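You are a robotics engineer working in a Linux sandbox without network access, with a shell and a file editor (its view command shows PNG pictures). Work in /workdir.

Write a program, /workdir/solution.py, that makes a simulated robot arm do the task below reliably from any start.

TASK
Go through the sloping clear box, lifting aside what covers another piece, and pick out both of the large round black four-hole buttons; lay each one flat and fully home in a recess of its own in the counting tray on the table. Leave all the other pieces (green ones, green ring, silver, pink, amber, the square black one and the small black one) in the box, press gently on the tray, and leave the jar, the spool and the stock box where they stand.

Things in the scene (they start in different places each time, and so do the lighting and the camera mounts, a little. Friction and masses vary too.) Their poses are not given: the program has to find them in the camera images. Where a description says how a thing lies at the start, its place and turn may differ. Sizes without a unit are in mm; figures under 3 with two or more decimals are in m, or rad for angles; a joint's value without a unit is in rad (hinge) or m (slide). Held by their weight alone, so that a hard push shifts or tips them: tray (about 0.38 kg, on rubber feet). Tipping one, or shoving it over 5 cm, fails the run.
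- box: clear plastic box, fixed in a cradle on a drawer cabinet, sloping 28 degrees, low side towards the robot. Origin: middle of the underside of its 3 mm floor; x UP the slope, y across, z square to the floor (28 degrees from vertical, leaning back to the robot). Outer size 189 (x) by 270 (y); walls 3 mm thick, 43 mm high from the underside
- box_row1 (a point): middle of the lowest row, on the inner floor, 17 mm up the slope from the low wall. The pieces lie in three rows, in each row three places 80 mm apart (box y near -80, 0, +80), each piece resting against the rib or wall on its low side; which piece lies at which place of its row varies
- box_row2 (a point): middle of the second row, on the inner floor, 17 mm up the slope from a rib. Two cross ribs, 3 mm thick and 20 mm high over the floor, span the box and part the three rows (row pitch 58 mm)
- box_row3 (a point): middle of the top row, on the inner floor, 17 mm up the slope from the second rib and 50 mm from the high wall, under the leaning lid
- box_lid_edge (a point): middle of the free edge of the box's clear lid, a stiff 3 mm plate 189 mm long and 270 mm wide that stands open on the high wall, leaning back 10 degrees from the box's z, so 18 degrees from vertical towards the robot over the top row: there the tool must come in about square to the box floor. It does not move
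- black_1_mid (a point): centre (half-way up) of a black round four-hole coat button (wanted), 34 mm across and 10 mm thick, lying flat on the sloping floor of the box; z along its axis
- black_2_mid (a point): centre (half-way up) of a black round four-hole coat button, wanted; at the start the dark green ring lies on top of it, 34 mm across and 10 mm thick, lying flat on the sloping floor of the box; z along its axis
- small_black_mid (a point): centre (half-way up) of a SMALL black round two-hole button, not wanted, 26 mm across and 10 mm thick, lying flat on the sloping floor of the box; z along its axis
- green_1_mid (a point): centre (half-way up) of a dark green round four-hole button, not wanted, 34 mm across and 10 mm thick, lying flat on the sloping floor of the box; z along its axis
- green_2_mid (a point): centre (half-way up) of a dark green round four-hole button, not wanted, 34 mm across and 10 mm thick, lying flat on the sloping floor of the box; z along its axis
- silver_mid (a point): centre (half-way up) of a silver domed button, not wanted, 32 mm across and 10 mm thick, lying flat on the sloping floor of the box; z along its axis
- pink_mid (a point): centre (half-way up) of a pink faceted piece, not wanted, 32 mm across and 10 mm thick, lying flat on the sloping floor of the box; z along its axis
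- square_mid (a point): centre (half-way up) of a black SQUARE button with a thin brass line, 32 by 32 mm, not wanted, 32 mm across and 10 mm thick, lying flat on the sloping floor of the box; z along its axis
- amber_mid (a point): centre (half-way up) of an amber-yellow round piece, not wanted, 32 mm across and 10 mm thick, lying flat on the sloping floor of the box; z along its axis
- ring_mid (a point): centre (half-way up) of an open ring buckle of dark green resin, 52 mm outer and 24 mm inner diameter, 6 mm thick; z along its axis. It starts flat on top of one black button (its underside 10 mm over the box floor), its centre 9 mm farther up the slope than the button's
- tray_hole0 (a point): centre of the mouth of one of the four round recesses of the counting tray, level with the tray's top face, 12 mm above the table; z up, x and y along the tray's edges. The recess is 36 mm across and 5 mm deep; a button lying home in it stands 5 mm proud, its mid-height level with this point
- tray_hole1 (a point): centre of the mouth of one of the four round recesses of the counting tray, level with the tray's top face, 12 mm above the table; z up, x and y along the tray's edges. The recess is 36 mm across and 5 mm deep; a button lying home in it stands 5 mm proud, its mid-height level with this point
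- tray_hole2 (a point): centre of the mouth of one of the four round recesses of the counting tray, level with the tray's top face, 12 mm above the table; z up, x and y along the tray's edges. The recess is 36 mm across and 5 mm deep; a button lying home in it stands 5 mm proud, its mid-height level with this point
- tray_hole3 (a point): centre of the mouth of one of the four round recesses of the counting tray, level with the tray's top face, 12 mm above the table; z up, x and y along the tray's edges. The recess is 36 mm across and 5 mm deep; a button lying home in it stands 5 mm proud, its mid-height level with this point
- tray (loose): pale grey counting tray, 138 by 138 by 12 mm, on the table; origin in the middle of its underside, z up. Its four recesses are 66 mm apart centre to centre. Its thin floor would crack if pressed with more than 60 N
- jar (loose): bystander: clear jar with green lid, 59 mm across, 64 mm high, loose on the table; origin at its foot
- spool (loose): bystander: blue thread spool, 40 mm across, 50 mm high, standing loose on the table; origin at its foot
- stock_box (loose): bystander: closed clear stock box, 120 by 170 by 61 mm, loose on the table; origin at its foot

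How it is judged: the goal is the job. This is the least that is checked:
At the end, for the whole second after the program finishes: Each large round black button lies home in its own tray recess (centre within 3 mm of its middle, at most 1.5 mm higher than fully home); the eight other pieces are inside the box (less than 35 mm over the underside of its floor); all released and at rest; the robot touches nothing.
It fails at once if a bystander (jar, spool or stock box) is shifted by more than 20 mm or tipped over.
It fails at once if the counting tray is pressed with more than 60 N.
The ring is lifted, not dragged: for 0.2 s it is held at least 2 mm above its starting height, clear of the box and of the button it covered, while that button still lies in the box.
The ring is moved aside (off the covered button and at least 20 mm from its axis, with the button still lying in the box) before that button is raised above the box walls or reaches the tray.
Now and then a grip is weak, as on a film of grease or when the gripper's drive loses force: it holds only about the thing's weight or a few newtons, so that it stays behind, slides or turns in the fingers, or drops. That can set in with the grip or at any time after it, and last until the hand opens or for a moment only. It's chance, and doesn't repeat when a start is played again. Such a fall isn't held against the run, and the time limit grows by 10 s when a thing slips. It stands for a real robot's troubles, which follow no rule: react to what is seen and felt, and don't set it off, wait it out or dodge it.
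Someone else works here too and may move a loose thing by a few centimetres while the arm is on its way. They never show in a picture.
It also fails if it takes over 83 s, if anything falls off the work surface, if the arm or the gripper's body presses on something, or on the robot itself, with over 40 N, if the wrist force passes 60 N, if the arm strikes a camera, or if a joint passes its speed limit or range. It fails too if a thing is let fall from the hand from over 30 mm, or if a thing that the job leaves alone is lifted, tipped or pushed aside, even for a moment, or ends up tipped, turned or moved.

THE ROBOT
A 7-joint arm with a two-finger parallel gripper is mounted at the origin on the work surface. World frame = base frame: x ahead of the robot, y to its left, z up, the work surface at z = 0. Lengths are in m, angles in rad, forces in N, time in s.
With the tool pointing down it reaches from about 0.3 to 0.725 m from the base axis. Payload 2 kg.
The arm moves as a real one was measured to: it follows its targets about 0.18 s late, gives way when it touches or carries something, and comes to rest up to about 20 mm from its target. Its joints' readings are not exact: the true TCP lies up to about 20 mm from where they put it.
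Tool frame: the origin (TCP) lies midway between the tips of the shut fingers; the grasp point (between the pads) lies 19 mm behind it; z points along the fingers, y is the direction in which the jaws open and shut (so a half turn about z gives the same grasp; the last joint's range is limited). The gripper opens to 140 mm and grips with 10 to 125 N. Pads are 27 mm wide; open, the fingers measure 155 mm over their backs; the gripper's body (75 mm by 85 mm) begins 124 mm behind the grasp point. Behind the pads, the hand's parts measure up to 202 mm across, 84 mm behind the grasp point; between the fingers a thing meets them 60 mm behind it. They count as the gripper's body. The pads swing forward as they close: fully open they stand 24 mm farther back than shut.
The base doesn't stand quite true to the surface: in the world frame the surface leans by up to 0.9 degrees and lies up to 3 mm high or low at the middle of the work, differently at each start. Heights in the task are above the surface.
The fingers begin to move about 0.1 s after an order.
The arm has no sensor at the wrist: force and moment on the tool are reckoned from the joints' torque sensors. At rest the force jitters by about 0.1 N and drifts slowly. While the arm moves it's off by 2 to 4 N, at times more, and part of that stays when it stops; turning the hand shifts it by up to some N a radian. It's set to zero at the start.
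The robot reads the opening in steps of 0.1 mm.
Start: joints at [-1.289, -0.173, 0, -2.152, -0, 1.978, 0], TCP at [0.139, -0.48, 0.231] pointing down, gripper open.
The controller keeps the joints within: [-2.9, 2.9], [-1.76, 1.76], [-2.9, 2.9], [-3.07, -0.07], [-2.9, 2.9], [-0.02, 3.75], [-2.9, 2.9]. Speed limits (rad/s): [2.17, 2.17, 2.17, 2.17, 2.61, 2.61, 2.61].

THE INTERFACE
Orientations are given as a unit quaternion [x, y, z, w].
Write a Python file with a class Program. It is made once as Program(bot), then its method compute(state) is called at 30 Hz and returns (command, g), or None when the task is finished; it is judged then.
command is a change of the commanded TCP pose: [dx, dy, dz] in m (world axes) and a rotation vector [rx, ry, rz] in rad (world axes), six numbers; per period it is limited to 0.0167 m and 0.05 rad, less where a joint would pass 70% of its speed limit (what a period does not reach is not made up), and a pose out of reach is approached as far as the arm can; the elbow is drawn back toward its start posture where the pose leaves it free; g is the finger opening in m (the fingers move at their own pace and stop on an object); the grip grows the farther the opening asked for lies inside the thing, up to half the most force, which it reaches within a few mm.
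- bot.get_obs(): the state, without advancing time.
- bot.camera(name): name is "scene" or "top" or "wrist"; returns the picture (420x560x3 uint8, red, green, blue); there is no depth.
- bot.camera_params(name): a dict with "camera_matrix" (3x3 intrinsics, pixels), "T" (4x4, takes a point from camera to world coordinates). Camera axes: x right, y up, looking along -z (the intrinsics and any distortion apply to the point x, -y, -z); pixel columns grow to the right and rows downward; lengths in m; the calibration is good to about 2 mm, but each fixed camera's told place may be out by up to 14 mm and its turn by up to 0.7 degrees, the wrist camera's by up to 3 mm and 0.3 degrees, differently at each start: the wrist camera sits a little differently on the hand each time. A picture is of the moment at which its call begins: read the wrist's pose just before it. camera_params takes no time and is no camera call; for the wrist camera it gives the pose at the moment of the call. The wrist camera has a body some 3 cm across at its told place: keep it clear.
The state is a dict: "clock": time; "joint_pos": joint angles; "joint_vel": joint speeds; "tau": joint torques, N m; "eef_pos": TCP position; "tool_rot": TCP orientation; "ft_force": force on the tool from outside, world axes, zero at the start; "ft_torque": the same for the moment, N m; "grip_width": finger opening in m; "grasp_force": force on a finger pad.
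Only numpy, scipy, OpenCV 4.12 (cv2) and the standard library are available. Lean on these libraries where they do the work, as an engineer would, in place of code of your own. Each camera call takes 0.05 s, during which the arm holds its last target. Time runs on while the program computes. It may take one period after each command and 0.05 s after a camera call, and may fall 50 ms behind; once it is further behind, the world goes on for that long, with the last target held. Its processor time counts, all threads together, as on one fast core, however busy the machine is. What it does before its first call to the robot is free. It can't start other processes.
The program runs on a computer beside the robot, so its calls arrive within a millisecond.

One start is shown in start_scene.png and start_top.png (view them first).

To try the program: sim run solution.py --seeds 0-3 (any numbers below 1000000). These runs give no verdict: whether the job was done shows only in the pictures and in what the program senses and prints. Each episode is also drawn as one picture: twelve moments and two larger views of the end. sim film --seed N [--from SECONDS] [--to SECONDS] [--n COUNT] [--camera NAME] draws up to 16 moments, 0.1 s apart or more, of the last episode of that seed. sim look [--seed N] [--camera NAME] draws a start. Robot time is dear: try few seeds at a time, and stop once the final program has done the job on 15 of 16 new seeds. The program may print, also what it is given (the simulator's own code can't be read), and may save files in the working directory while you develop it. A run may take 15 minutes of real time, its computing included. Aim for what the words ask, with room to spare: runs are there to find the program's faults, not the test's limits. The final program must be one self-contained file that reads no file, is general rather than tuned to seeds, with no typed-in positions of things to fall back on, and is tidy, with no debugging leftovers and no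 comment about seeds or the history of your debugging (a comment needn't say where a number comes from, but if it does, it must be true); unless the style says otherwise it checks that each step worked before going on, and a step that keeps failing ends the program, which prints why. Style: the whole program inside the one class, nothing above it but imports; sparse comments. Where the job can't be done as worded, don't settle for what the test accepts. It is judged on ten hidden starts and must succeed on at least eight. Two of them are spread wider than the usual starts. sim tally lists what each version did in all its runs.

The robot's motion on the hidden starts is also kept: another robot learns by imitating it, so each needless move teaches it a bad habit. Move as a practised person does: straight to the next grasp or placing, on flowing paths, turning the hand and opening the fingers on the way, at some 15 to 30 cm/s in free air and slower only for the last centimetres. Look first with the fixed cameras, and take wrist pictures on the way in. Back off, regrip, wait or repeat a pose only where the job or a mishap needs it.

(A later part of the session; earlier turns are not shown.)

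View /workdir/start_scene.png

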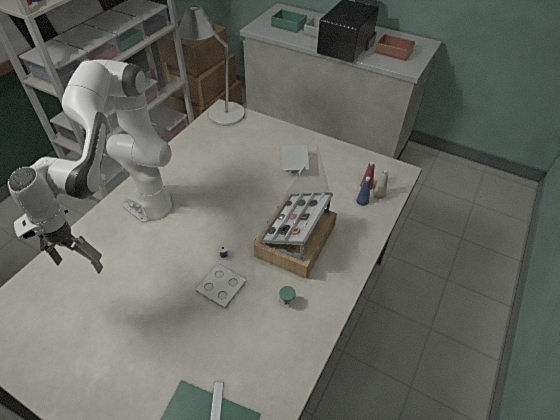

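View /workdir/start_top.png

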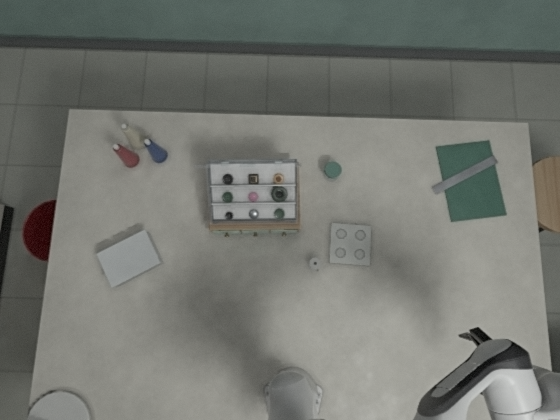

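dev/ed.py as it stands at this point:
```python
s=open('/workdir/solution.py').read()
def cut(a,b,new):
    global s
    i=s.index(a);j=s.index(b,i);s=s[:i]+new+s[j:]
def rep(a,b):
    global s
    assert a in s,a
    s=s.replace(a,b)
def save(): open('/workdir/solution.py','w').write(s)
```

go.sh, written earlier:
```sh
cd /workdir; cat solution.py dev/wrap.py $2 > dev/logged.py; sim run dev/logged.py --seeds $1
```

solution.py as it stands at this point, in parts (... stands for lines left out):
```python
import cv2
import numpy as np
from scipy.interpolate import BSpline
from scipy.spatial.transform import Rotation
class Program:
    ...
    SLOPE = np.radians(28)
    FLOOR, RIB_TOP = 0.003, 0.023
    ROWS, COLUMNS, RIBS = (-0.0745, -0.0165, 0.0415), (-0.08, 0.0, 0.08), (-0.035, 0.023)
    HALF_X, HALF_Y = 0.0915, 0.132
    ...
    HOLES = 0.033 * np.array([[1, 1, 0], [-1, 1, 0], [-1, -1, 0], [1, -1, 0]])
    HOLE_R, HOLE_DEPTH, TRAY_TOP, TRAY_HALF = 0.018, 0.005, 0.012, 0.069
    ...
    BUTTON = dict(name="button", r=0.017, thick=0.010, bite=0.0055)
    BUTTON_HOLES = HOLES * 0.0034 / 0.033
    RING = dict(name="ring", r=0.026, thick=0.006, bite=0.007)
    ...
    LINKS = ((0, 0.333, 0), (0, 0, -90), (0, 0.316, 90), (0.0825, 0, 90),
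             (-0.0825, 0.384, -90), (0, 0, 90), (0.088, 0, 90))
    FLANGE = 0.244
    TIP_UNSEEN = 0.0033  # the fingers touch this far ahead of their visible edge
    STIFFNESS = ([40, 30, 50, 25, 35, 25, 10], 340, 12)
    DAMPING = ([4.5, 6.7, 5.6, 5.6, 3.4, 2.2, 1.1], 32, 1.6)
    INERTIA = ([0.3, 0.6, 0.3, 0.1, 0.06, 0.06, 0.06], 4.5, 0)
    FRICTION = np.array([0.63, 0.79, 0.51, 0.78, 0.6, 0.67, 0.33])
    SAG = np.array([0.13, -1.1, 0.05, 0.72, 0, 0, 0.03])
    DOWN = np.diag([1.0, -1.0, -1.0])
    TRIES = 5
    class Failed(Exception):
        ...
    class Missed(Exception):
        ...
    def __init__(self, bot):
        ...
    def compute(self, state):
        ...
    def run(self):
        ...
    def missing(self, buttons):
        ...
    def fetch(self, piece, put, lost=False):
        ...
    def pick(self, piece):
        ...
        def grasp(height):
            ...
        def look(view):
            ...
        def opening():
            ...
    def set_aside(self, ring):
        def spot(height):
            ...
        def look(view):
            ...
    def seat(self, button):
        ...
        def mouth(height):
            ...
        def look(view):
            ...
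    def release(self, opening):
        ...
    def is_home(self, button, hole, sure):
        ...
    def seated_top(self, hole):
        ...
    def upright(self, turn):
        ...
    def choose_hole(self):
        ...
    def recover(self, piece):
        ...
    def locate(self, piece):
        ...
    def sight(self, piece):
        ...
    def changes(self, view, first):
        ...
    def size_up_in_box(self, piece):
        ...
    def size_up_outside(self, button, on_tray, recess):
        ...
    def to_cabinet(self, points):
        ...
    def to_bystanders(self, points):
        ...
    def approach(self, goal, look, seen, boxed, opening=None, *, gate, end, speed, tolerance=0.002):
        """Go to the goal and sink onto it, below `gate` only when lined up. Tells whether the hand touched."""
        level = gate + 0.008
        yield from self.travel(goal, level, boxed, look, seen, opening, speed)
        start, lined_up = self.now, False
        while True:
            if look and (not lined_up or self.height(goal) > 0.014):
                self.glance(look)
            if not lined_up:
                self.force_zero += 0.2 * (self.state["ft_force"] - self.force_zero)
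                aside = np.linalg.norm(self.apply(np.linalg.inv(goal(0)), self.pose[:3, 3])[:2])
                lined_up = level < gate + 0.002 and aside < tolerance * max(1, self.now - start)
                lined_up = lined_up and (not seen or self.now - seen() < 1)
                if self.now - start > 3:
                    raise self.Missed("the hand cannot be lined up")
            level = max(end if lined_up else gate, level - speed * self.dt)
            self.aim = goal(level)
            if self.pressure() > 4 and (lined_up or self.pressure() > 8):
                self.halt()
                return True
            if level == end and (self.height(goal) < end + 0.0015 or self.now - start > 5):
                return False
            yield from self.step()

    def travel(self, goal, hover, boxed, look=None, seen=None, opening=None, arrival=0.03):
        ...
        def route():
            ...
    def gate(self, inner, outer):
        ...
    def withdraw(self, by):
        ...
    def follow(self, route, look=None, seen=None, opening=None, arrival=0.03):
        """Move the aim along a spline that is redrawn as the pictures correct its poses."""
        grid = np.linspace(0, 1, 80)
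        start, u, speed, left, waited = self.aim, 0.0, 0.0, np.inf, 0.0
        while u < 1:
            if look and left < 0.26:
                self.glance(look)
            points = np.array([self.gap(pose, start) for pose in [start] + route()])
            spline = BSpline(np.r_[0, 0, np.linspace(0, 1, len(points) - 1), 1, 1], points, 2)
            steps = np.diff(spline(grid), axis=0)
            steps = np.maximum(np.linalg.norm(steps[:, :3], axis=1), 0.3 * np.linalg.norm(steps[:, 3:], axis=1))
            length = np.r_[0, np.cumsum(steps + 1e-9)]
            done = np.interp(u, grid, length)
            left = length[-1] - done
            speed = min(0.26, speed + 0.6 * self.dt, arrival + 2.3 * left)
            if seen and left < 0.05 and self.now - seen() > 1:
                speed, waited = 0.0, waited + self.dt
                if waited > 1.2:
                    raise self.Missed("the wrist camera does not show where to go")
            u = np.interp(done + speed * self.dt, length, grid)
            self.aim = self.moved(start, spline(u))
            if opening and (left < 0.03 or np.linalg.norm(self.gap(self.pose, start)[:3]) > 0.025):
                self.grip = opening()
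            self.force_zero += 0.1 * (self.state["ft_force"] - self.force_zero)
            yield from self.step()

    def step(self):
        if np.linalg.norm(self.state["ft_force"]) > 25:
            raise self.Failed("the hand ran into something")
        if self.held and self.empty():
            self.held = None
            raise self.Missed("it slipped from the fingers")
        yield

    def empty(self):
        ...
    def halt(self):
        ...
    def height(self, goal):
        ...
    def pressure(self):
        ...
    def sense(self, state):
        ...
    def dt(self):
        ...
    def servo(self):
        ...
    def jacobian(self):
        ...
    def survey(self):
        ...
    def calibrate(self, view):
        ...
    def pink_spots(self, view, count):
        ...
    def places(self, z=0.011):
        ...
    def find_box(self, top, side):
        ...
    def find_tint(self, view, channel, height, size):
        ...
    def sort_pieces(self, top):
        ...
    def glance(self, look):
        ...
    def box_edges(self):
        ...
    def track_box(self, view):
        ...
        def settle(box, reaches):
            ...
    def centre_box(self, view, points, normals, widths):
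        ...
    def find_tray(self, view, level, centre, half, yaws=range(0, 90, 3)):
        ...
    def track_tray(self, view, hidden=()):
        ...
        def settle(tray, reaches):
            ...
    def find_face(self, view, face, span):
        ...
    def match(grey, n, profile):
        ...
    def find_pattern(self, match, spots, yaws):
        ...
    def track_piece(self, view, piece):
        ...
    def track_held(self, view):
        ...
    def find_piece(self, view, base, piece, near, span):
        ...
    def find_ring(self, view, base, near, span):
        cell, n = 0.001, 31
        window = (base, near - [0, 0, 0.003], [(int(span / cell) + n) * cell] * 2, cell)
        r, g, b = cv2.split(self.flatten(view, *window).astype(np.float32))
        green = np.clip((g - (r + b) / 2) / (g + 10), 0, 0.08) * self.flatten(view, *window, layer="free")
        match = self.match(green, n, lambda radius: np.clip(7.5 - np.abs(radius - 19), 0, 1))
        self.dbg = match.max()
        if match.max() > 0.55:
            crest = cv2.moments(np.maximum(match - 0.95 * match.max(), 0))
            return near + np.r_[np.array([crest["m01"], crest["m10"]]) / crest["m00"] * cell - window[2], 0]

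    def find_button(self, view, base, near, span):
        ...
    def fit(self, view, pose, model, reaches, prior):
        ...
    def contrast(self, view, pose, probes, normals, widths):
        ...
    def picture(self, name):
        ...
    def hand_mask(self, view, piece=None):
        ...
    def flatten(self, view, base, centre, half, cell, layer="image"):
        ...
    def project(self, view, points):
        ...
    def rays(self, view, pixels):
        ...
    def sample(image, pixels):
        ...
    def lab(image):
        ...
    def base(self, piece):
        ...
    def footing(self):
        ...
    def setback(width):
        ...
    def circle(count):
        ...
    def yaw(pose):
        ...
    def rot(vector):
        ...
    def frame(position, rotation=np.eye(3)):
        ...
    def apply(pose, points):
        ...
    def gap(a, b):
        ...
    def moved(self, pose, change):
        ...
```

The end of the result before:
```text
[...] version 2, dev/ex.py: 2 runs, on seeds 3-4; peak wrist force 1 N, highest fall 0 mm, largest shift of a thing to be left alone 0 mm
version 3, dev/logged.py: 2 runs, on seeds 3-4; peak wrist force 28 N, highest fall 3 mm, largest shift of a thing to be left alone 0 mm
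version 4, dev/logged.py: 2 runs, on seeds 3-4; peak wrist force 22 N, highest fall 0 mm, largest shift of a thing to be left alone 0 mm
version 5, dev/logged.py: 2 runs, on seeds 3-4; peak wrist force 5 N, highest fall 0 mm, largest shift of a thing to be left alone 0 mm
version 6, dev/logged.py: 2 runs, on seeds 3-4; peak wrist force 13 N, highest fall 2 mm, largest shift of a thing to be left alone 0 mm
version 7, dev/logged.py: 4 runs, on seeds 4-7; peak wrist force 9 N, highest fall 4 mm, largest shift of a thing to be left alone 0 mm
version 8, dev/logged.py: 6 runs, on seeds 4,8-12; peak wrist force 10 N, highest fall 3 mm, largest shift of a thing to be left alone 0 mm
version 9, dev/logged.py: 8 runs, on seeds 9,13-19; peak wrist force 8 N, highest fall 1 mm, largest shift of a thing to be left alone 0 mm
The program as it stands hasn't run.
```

```bash
cd /workdir && sed -n 640,668p solution.py; sed -n 898,1000p solution.py; cat dev/off.py dev/seq.py dev/clear.py dev/pl.py; ls -t dev/runs | head -12
```

View /workdir/start_scene.png

```text
        points[hidden] *= 100
        # From close by too little of the box shows to tell its tilt.
        close = self.box_seen > 0 and eye[2] < 0.3
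        prior = [0.002] * 3 + [0.0007, 0.0007, 0.003] if close else [0.02] * 3 + [0.01, 0.01, 0.03]

        def settle(box, reaches):
            box, miss, shown = self.fit(view, box, model, reaches, prior)
            good = miss < np.where(widths > 0, 0.0007, 0.002)
            good, shown = (flag.reshape(-1, 30).sum(axis=1) for flag in (good, shown))
            sides = max(good[:2]) >= 8 and all(good[:2] >= 0.35 * shown[:2] - 3)
            if not sides or min(good[4:]) < 5 or good.sum() < 0.6 * shown.sum():
                return False
            self.box, self.box_seen = box, self.now
            return True

        return (self.box_seen > 0 and settle(self.box, (0.005, 0.003, 0.003))
                or settle(self.centre_box(view, *model), (0.008, 0.005, 0.003, 0.003)))

    def centre_box(self, view, points, normals, widths):
        """Slide the box's edges over the picture to where they match best."""
        offsets = np.arange(-36, 37) * 0.001
        probes = points[:, None] + offsets[:, None] * np.abs(normals[:, None])
        rise, free = self.contrast(view, self.box, probes, normals, widths)
        lines = (np.clip(rise, -10, 20) * free).reshape(-1, 30, len(offsets)).mean(axis=1)
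        lines = cv2.blur(cv2.dilate(lines, np.ones((1, 5))), (3, 1))
        return self.box @ self.frame([offsets[part.sum(axis=0).argmax()] for part in (lines[2:], lines[:2])] + [0])

    def find_tray(self, view, level, centre, half, yaws=range(0, 90, 3)):
        """Match the recesses' dark circles on the plane `level`. It takes three to tell which is which."""
        return np.c_[pixels, np.ones(len(pixels))] @ np.linalg.inv(view["K"]).T @ self.DOWN @ view["T"][:3, :3].T

    @staticmethod
    def sample(image, pixels):
        return cv2.remap(image, pixels.astype(np.float32), None, cv2.INTER_LINEAR)

    @staticmethod
    def lab(image):
        return cv2.cvtColor(image, cv2.COLOR_RGB2LAB).astype(np.float32) - np.float32([0, 128, 128])

    # ---- geometry

    def base(self, piece):
        return self.box if piece["boxed"] else np.eye(4)

    def footing(self):
        """The box's frame without its slope."""
        return self.frame(self.box[:3, 3], self.rot([0, 0, self.yaw(self.box)]))

    @staticmethod
    def setback(width):
        """How far the fingertips stand behind the TCP at an opening."""
        return 0.1 * (np.sqrt(1 - 0.049 ** 2) - np.sqrt(1 - (width / 0.2 - 0.049) ** 2))

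    @staticmethod
    def circle(count):
        angles = np.linspace(0, 2 * np.pi, count, endpoint=False)
        return np.c_[np.cos(angles), np.sin(angles), np.zeros(count)]

    @staticmethod
    def yaw(pose):
        return np.arctan2(-pose[0, 1], pose[1, 1])

    @staticmethod
    def rot(vector):
        return cv2.Rodrigues(np.array(vector, float))[0]

    @staticmethod
    def frame(position, rotation=np.eye(3)):
        pose = np.eye(4)
        pose[:3, :3], pose[:3, 3] = rotation, position
        return pose

    @staticmethod
    def apply(pose, points):
        return np.asarray(points) @ pose[:3, :3].T + pose[:3, 3]

    @staticmethod
    def gap(a, b):
        return np.r_[a[:3, 3] - b[:3, 3], Rotation.from_matrix(a[:3, :3] @ b[:3, :3].T).as_rotvec()]

    def moved(self, pose, change):
        return self.frame(pose[:3, 3] + change[:3], self.rot(change[3:]) @ pose[:3, :3])
import sys,pickle,numpy as np,cv2,time
sys.path.insert(0,'/workdir')
from solution import Program
np.set_printoptions(precision=1,suppress=True,linewidth=200)
class Bot:
    def get_obs(s): return s.st
    def camera_params(s,n): return s.d[n][0]
    def camera(s,n): return s.d[n][1]
    def load(s,v): s.st=v['st'];s.d=dict(getattr(s,'d',{}));s.d[v['name']]=(dict(camera_matrix=v['K'],T=v['T']),v['img'])
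def draw(p,view,im,k=3):
    pose,P,found,res=p.fitdbg
    for uv,f,r in zip(p.project(view,p.apply(pose,P)),found,res):
        if f: cv2.circle(im,tuple(np.rint((uv+.5)*k-.5).astype(int)),1,(0,255,0) if abs(r)<.0007 else (0,0,255),-1)
def big(view,k=3):
    im=cv2.resize(view['image'][...,::-1],None,fx=k,fy=k,interpolation=cv2.INTER_CUBIC)
    cv2.drawContours(im,cv2.findContours(cv2.resize(view['free'],None,fx=k,fy=k),1,1)[0],-1,(255,0,0));return im
if __name__=='__main__':
    M=[]
    for i in range(24):
        b=Bot();b.d=pickle.load(open(f'dev/d0/{i}.pkl','rb'));b.st=b.d['st'];p=Program(b);t=time.time()
        so=p.sort_pieces
        def sp(top): so(top);p.d2=p.dbg
        p.sort_pieces=sp
        p.survey();M.append(p.mount)
        print(i,'%.2f'%(time.time()-t),p.mount*1e3,p.box[:3,3]*1e3,[int(round(w['at'][1]/.08)) for w in p.wanted[:2]],*p.d2,[(b[0]*1e3).round() for b in p.bystanders],p.choose_hole())
    print(np.mean(M,0)*1e3,np.std(M,0)*1e3)
def replay(name):
    log,pics=pickle.load(open(f'/workdir/dev/runs/{name}.pkl','rb'));b=Bot();p=Program(b)
    for v in pics[3:]:
        if 'ctx' not in v: continue
        b.load(v)
        for k,x in v['ctx'].items(): setattr(p,k,x)
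        yield p,p.picture(v['name']),v['st']['clock']
from off import *
import glob
from scipy.spatial.transform import Rotation as R
for n in sys.argv[1:]:
    box=tray=None;bs=ts=-np.inf;out='';prev=None
    for p,view,t in replay(n):
        if not view['wrist']: continue
        if box is None: box,tray=p.box,p.tray
        p.box,p.tray,p.box_seen,p.tray_seen=box,tray,bs,ts
        totray=(p.held and p.held['name']=='button') or (prev and p.pose[2,3]<.05)
        if totray:
            if not p.held:
                h=np.linalg.norm(p.apply(p.tray,p.HOLES)-p.pose[:3,3],axis=1).argmin()
                p.filled=list(set(p.filled+[h]))
            ok=p.track_tray(view);F=p.tray;q=p.apply(np.linalg.inv(F),p.pose[:3,3])*1e3
            out+=('T' if ok else 't')
            if not p.held:
                r=np.where(p.fitdbg[2],p.fitdbg[3],np.nan)[-80:].reshape(4,20)*1e3
                out+=f' [tcp {q} tilt {R.from_matrix(F[:3,:3]).as_euler("ZYX",degrees=True)[1:]} edge {np.nanmedian(r,1)}]\n      '
        else:
            ok=p.track_box(view);out+=('B' if ok else 'b')
            if ok and np.linalg.norm((p.box-box)[:3,3])>.004: out+='(%d,%d,%d)'%tuple((np.linalg.inv(box)@p.box)[:3,3]*1e3)
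        prev=totray;box,tray,bs,ts=p.box,p.tray,p.box_seen,p.tray_seen
    print(n,out)
from off import *
import glob,os
P=Program
def hand(w):
    g=lambda x,y,z:np.stack(np.meshgrid(x,y,z),-1).reshape(-1,3)
    L=np.linspace
    return dict(pad=g([-.0135,0,.0135],[-w/2-.0075,w/2+.0075],L(-.04,0,9)),low=g([-.017,0,.017],[-.012,0,.012],[.004]),
      fing=g([-.02,0,.02],L(-1,1,9)*max(w/2+.035,.064),L(-.143,-.06,9)),body=g(L(-.0425,.0425,7),L(-.0425,.0425,7),L(-.244,-.143,9)),
      link=np.vstack([.055*P.circle(24)+[0,0,z] for z in L(-.4,-.244,12)]),cam=.02*P.circle(8)+[-.065,0,-.225])
def dbox(p,c,h): return np.linalg.norm(np.maximum(np.abs(p-c)-h,0),axis=1)
LID=np.linalg.inv(P.frame([.093,0,.043],P.rot([0,np.radians(10),0])))
def clear(box,pose,w):
    out={};T=np.linalg.inv(box)@pose
    for k,p in hand(w).items():
        q=P.apply(T,p);out[k+'-lid']=dbox(P.apply(LID,q),[0,0,.0945],[.0015,.135,.0945]).min()
        out[k+'-wall']=min(*(dbox(q,[0,s*.1335,.0215],[.0945,.0015,.0215]).min() for s in (-1,1)),*(dbox(q,[s*.093,0,.0215],[.0015,.135,.0215]).min() for s in (-1,1)))
        if k=='pad': out['pad-rib']=min(dbox(q,[x,0,.013],[.0015,.135,.01]).min() for x in P.RIBS)
    return out
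def report(n,log):
    C=[clear(l['box'],l['pose'],l['grip_width']) for l in log];s=n
    for k in C[0]:
        d=np.array([c[k] for c in C]);
        if d.min()<.03: s+=' %s %.0f@%.1f'%(k,d.min()*1e3,log[d.argmin()]['clock'])
    Q=np.array([l['joint_pos'] for l in log]);print(s,'q4 %.2f q6 %.2f q7 %.2f'%(Q[:,3].min(),Q[:,5].max(),np.abs(Q[:,6]).max()))
if __name__=='__main__':
    for f in sorted(glob.glob('dev/runs/*.pkl'),key=os.path.getmtime)[-int(sys.argv[1]):]: report(os.path.basename(f)[:-4],pickle.load(open(f,'rb'))[0])
from off import *
from plot import plot
log,pics=pickle.load(open(f'dev/runs/{sys.argv[1]}.pkl','rb'))
a,b=(float(x) for x in sys.argv[2:4]) if len(sys.argv)>2 else (0,99)
log=[l for l in log if a<=l['clock']<=b];t=np.array([l['clock'] for l in log]);g=Program.gap
E=np.array([g(l['ref'],l['pose'])-.1*l['twist'] for l in log]);S=np.array([g(l['sent'],l['aim']) for l in log]);P=np.array([l['eef_pos'] for l in log])
V=np.gradient(P,t,axis=0)
plot(t,[np.clip(E[:,:3]*1e3,-6,6),np.degrees(E[:,3:]),S[:,:3]*1e3,np.c_[V,np.linalg.norm(V,axis=1)],[l['ft_force'] for l in log],[[l['grip_width']*1e3,l['grasp_force']] for l in log],[np.r_[l['box'][:3,3]-log[-1]['box'][:3,3],l['tray'][:3,3]-log[-1]['tray'][:3,3]]*1e3 for l in log],[l['joint_vel'] for l in log]],'err roterr sent vel F grip est qd'.split(),'/tmp/z.png',h=190)
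w=[p['img'][...,::-1].copy() for p in pics if p['name']=='wrist' and a<=p['st']['clock']<=b];ts=[p['st']['clock'] for p in pics if p['name']=='wrist' and a<=p['st']['clock']<=b]
for im,x in zip(w,ts): cv2.putText(im,'%.2f'%x,(5,20),0,.7,(0,0,255),2)
w=w[-12:];w+=[w[0]*0]*(-len(w)%3);cv2.imwrite('/tmp/z2.png',np.vstack([np.hstack(w[i:i+3]) for i in range(0,len(w),3)]))
32096.pkl
34112.pkl
34415.pkl
32338.pkl
36163.pkl
33572.pkl
32353.pkl
34475.pkl
31713.pkl
30979.pkl
35430.pkl
36693.pkl
```

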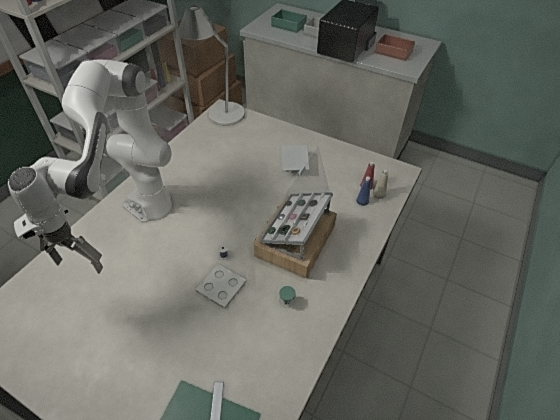

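```bash
cd /workdir && cat > dev/rg.py <<'E'
from off import *
ims=[]
for n in sys.argv[1:]:
  for p,view,t in replay(n):
    if not view['wrist'] or p.held: continue
    r=p.wanted[1]
    if 'seen' not in r or r['left']: continue
    p.now=t
    ok=p.track_box(view)
    at=p.find_ring(view,p.box,np.array(r['at']),0.035)
    rim=p.project(view,p.apply(p.box,r['at']+.019*p.circle(24)[None]))
    print(n,'%.2f'%t,ok,'at',r['at']*1e3,'->',None if at is None else at*1e3,'%.2f'%p.dbg,'free %.2f'%p.sample(view['free'],rim).mean(),'h',p.apply(np.linalg.inv(p.box),p.pose[:3,3])*1e3)
    im=big(view,1);cv2.putText(im,'%.2f'%t,(5,20),0,.7,(0,0,255),2);ims.append(im)
ims=ims[:12];ims+=[ims[0]*0]*(-len(ims)%3);cv2.imwrite('/tmp/z2.png',np.vstack([np.hstack(ims[i:i+3]) for i in range(0,len(ims),3)]))
E
python3 dev/rg.py 36163
```

View /tmp/z2.png

```text
36163 12.47 False at [-7.5 80.  19. ] -> None 0.51 free 0.62 h [-105.1 -146.8  120.6]
36163 12.72 True at [-7.5 80.  19. ] -> None 0.39 free 0.38 h [-84.5 -90.  117.2]
36163 12.97 True at [-7.5 80.  19. ] -> None 0.42 free 0.33 h [-53.3 -28.6 114.6]
36163 13.22 True at [26.5 82.1 19. ] -> [-7.5 82.  19. ] 0.69 free 0.38 h [-22.5  26.8 110.6]
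36163 13.47 True at [26.5 82.1 19. ] -> [-7.6 82.1 19. ] 0.93 free 1.00 h [44.7 78.4 95.3]
36163 13.72 True at [26.5 82.1 19. ] -> [-7.8 83.1 19. ] 0.94 free 1.00 h [45.3 84.6 55.9]
36163 13.97 True at [26.5 82.1 19. ] -> [-7.7 83.5 19. ] 0.94 free 1.00 h [44.1 85.7 41.8]
36163 14.22 True at [26.5 82.1 19. ] -> [-7.7 83.7 19. ] 0.94 free 1.00 h [44.3 83.6 29.5]
36163 14.47 True at [-7.7 83.7 19. ] -> [-7.5 83.7 19. ] 0.95 free 1.00 h [38.7 84.9 25.9]
36163 14.72 True at [-7.5 83.7 19. ] -> [-7.1 83.5 19. ] 0.91 free 1.00 h [-10.7  87.9  26.2]
36163 14.97 True at [-7.  83.5 19. ] -> [-7.  83.2 19. ] 0.92 free 1.00 h [-7.8 82.7 31.2]
36163 15.22 True at [-6.9 83.  19. ] -> [-7.1 83.5 19. ] 0.92 free 1.00 h [-6.4 84.3 24.3]
```

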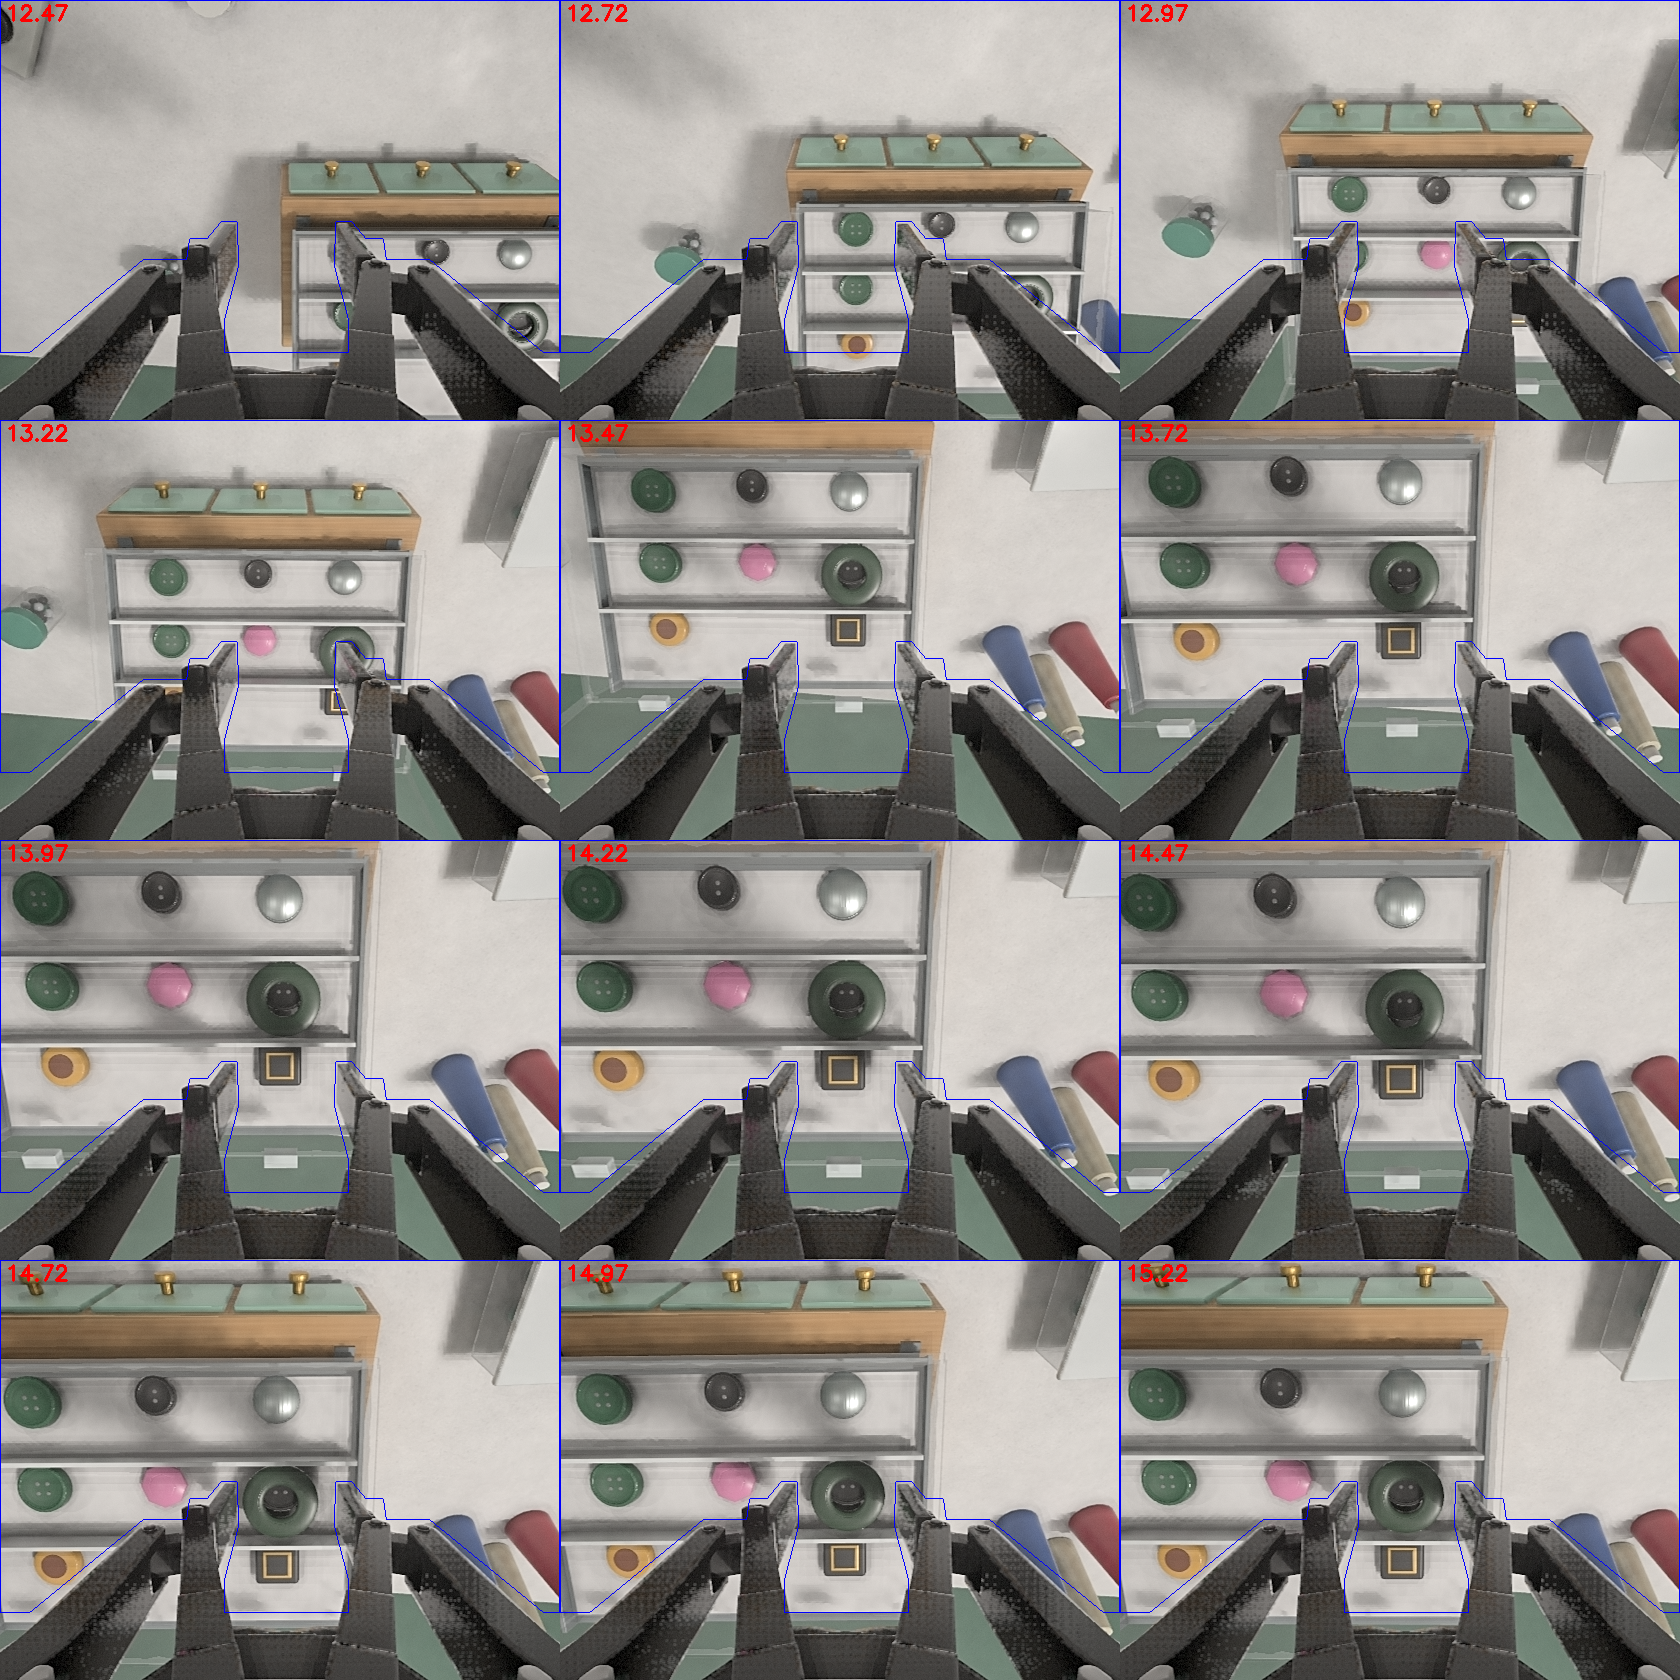

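```bash
cd /workdir/dev && cat > e1.py <<'E'
from ed import *
rep('''        self.dbg = match.max()
        if match.max() > 0.55:
            crest = cv2.moments(np.maximum(match - 0.95 * match.max(), 0))
''','''        match *= cv2.blur(green, (41, 41)) > 0.01
        self.dbg = match.max()
        if match.max() > 0.62:
            crest = cv2.moments(np.maximum(match - 0.95 * match.max(), 0))
''')
cut('''            if not lined_up:
                self.force_zero''','''            if self.pressure() > 4''','''            aside = np.linalg.norm(self.apply(np.linalg.inv(goal(0)), self.pose[:3, 3])[:2])
            astray = aside > tolerance + 0.005
            if astray or not lined_up:
                self.force_zero += 0.2 * (self.state["ft_force"] - self.force_zero)
                lined_up = level < gate + 0.002 and aside < tolerance * max(1, self.now - start)
                lined_up = lined_up and (not seen or self.now - seen() < 1)
                if self.now - start > 3:
                    raise self.Missed("the hand cannot be lined up")
            lowest = hover if astray else end if lined_up else gate
            level = max(lowest, level - min(speed, 0.015 + 6 * (level - end)) * self.dt)
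            self.steer(goal(level), 0.1)
''')
rep("        level = gate + 0.008\n        yield from self.travel(goal, level,","        level = hover = gate + 0.008\n        yield from self.travel(goal, hover,")
rep("self.aim = self.moved(start, spline(u))","self.steer(self.moved(start, spline(u)), speed + 0.05)")
rep('''    def step(self):
        if np.linalg.norm(self.state["ft_force"]) > 25:''','''    def steer(self, pose, speed):
        change = self.gap(pose, self.aim)
        self.aim = self.moved(self.aim, change / max(1, np.linalg.norm(change[:3]) / (speed * self.dt)))

    def step(self):
        if np.linalg.norm(self.state["ft_force"]) > 32:''')
save()
E
python3 e1.py; cd ..; cat > dev/drop.py <<'E'

_B2=Program
class Program(_B2):
    WHO,WHEN=@WHO@,"@WHEN@"
    fired=None;p0=None
    def compute(s,st):
        r=super().compute(st)
        if r is None: return r
        if s.fired is None and s.held is s.wanted[s.WHO]:
            if s.p0 is None: s.p0=s.pose[:3,3].copy()
            d=np.linalg.norm(s.pose[:3,3]-s.p0);b=s.apply(np.linalg.inv(s.box),s.pose[:3,3]);t=s.apply(np.linalg.inv(s.tray),s.pose[:3,3])
            if eval(s.WHEN): s.fired=s.now;s.w=st['grip_width']+.003;print('INJECT %.1f'%s.now,b*1e3,t*1e3)
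        if s.fired is not None and s.now-s.fired<.25: return r[0],s.w
        return r
E
cat > dev/dr.sh <<'E'
cd /workdir; sed "s/@WHO@/$2/; s/@WHEN@/$3/" dev/drop.py > dev/drop_.py; bash dev/go.sh $1 dev/drop_.py
E
python3 dev/rg.py 36163 31713 32096 | cut -c1-110; bash dev/dr.sh 20 0 'd>=0'; bash dev/dr.sh 21 1 'd>.045'
```

```text
36163 12.47 False at [-7.5 80.  19. ] -> None 0.51 free 0.62 h [-105.1 -146.8  120.6]
36163 12.72 True at [-7.5 80.  19. ] -> None 0.39 free 0.38 h [-84.5 -90.  117.2]
36163 12.97 True at [-7.5 80.  19. ] -> None 0.42 free 0.33 h [-53.3 -28.6 114.6]
36163 13.22 True at [26.5 82.1 19. ] -> [-7.5 82.  19. ] 0.69 free 0.38 h [-22.5  26.8 110.6]
36163 13.47 True at [26.5 82.1 19. ] -> [-7.6 82.1 19. ] 0.93 free 1.00 h [44.7 78.4 95.3]
36163 13.72 True at [26.5 82.1 19. ] -> [-7.8 83.1 19. ] 0.94 free 1.00 h [45.3 84.6 55.9]
36163 13.97 True at [26.5 82.1 19. ] -> [-7.7 83.5 19. ] 0.94 free 1.00 h [44.1 85.7 41.8]
36163 14.22 True at [26.5 82.1 19. ] -> [-7.7 83.7 19. ] 0.94 free 1.00 h [44.3 83.6 29.5]
36163 14.47 True at [-7.7 83.7 19. ] -> [-7.5 83.7 19. ] 0.95 free 1.00 h [38.7 84.9 25.9]
36163 14.72 True at [-7.5 83.7 19. ] -> [-7.1 83.5 19. ] 0.91 free 1.00 h [-10.7  87.9  26.2]
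36163 14.97 True at [-7.  83.5 19. ] -> [-7.  83.2 19. ] 0.92 free 1.00 h [-7.8 82.7 31.2]
36163 15.22 True at [-6.9 83.  19. ] -> [-7.1 83.5 19. ] 0.92 free 1.00 h [-6.4 84.3 24.3]
31713 11.49 False at [-7.5 80.  19. ] -> None 0.48 free 0.33 h [ -48.4 -165.1   86.6]
31713 11.74 True at [-7.5 80.  19. ] -> [-6.9 79.6 19. ] 0.87 free 1.00 h [ -36.8 -111.4   94.2]
31713 11.99 True at [-7.5 80.  19. ] -> [-8.6 82.7 19. ] 0.76 free 0.83 h [-28.7 -50.5  97.9]
31713 12.24 True at [-7.5 80.  19. ] -> None 0.54 free 0.71 h [-16.4  25.3 103.6]
31713 12.49 True at [-7.5 80.  19. ] -> [-7.  78.3 19. ] 0.92 free 1.00 h [-9.4 62.6 89.6]
31713 12.74 True at [-7.  94.3 19. ] -> [-7.  82.6 19. ] 0.93 free 0.96 h [-6.1 76.9 76.7]
31713 12.99 True at [-7.  95.7 19. ] -> [-7.1 96.2 19. ] 0.92 free 1.00 h [-5.4 98.  60.9]
31713 13.24 True at [-7.  96.1 19. ] -> [-7.1 82.5 19. ] 0.94 free 0.83 h [-5.2 82.7 40. ]
31713 13.49 True at [-7.  96.1 19. ] -> [-7.1 82.4 19. ] 0.94 free 0.88 h [-6.8 84.7 31.1]
32096 15.78 False at [-7.5 80.  19. ] -> None 0.46 free 0.33 h [ -34.4 -165.1   88.6]
32096 16.03 True at [-7.5 80.  19. ] -> [-6.9 77.9 19. ] 0.89 free 1.00 h [ -28.2 -105.1   98.7]
32096 16.28 True at [-7. 78. 19.] -> [-7.5 78.5 19. ] 0.86 free 1.00 h [-22.  -39.4 102.3]
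32096 16.53 True at [-7. 78. 19.] -> [-6.7 78.1 19. ] 0.69 free 0.79 h [-12.4  21.1 102.5]
32096 16.78 True at [-6.7 78.  19. ] -> [-6.8 76.7 19. ] 0.92 free 1.00 h [-9.5 73.2 90.6]
32096 17.03 True at [-6.9 76.3 19. ] -> [-6.8 76.1 19. ] 0.92 free 1.00 h [-3.1 76.7 60.4]
32096 17.28 True at [-6.9 76.1 19. ] -> [-6.8 75.9 19. ] 0.93 free 1.00 h [-6.1 80.1 41.6]
32096 17.53 True at [-7.  75.9 19. ] -> [-7.1 75.9 19. ] 0.93 free 1.00 h [-7.6 79.9 32.5]
32096 17.78 True at [-7.  75.8 19. ] -> [-6.9 75.9 19. ] 0.92 free 1.00 h [-5.9 74.9 28.3]
seed 20: ran (26.32 s, 0.21 s of it while the program computed)
  peaks (forces smoothed over 0.04 s; joint_speed as a share of its limit): {'wrist_N': 7.01, 'joint_speed': 0.33}; upsets: ['tray was moved 26 mm at 7.4 s']
  printed:
    5.1 lower 0.9s touched=0 off [-0.1 -0.2  1.2] at [41.3  0.1 13. ]
    INJECT 5.4 [45.1  0.1  6.4] [352.5 454.3 174.1]
    10.1 lower 1.1s touched=1 off [-0.   0.  -4.4] hand [-3.6 -0.  -6.6]
      home True {'sure': True} [-0.1 -0.7  0. ] [9.5 9.2 8.9 9.6]
    14.4 lower 0.9s touched=0 off [-0.1 -0.1  0.8] at [ -7.  -81.8  19. ]
    16.9 lower 1.0s touched=0 off [-0.1 -0.2  0.7] hand [-0.3 -0.2 -9.6]
    19.4 lower 0.9s touched=0 off [-0.1  0.1  0.7] at [-16.8 -81.8  13. ]
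    23.7 lower 1.1s touched=1 off [ 0.1 -0.  -4. ] hand [-3.6  0.  -6.7]
      home True {'sure': True} [-0.1 -0.5  0. ] [9.7 9.5 8.8 9.3]
    Both buttons lie in the tray.
    log 33545 [(False, array([-0.1, -0.7])), (True, array([-0.1, -0.5]))]
seed 20 drawn, picture: /workdir/pics/film_53_20.png
1 run
seed 21: ran (29.87 s, 0.28 s of it while the program computed)
  peaks (forces smoothed over 0.04 s; joint_speed as a share of its limit): {'wrist_N': 6.43, 'joint_speed': 0.34}
  printed:
    4.9 lower 0.9s touched=0 off [-0.2 -0.2  1.2] at [ 41.6 -77.8  13. ]
    9.2 lower 1.2s touched=1 off [ 0.   0.2 -4.4] hand [-3.4 -0.2 -6.6]
      home True {'sure': True} [-0.4 -0.2  0. ] [9.5 9.1 9.4 9.7]
    12.8 lower 0.9s touched=0 off [0.1 1.3 1.4] at [ -7.8 -83.2  19. ]
    INJECT 13.7 [  2.6 -79.3  57.5] [345.9  53.6 196.5]
    15.4 lower 1.2s touched=0 off [-0.   0.1  1.2] hand [-0.8  0.2 -9.4]
    17.7 lower 0.9s touched=0 off [-0.1  0.5  0.7] at [-16.6 -81.9  13. ]
    18.4 s, button: it slipped from the fingers
      18.7 sight True [-16.9 -82.7  15. ]
      19.0 sight True [-17.1 -82.4  15. ]
    20.5 lower 0.9s touched=0 off [-0.1  0.5  0.8] at [-16.5 -78.5  13. ]
    24.9 lower 1.1s touched=1 off [ 0.   0.1 -4.2] hand [-3.7 -0.3 -6.6]
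    27.4 lower 1.3s touched=1 off [-0.1  0.1 -0.6] at [ 551.  -339.7   30.4]
      home True {'sure': False} [-0.3 -0.1  0. ] [9.6 9.3 9.4 9.5]
    Both buttons lie in the tray.
    log 36536 [(False, array([-0.4, -0.1])), (False, None)]
seed 21 drawn, picture: /workdir/pics/film_54_21.png
1 run
```

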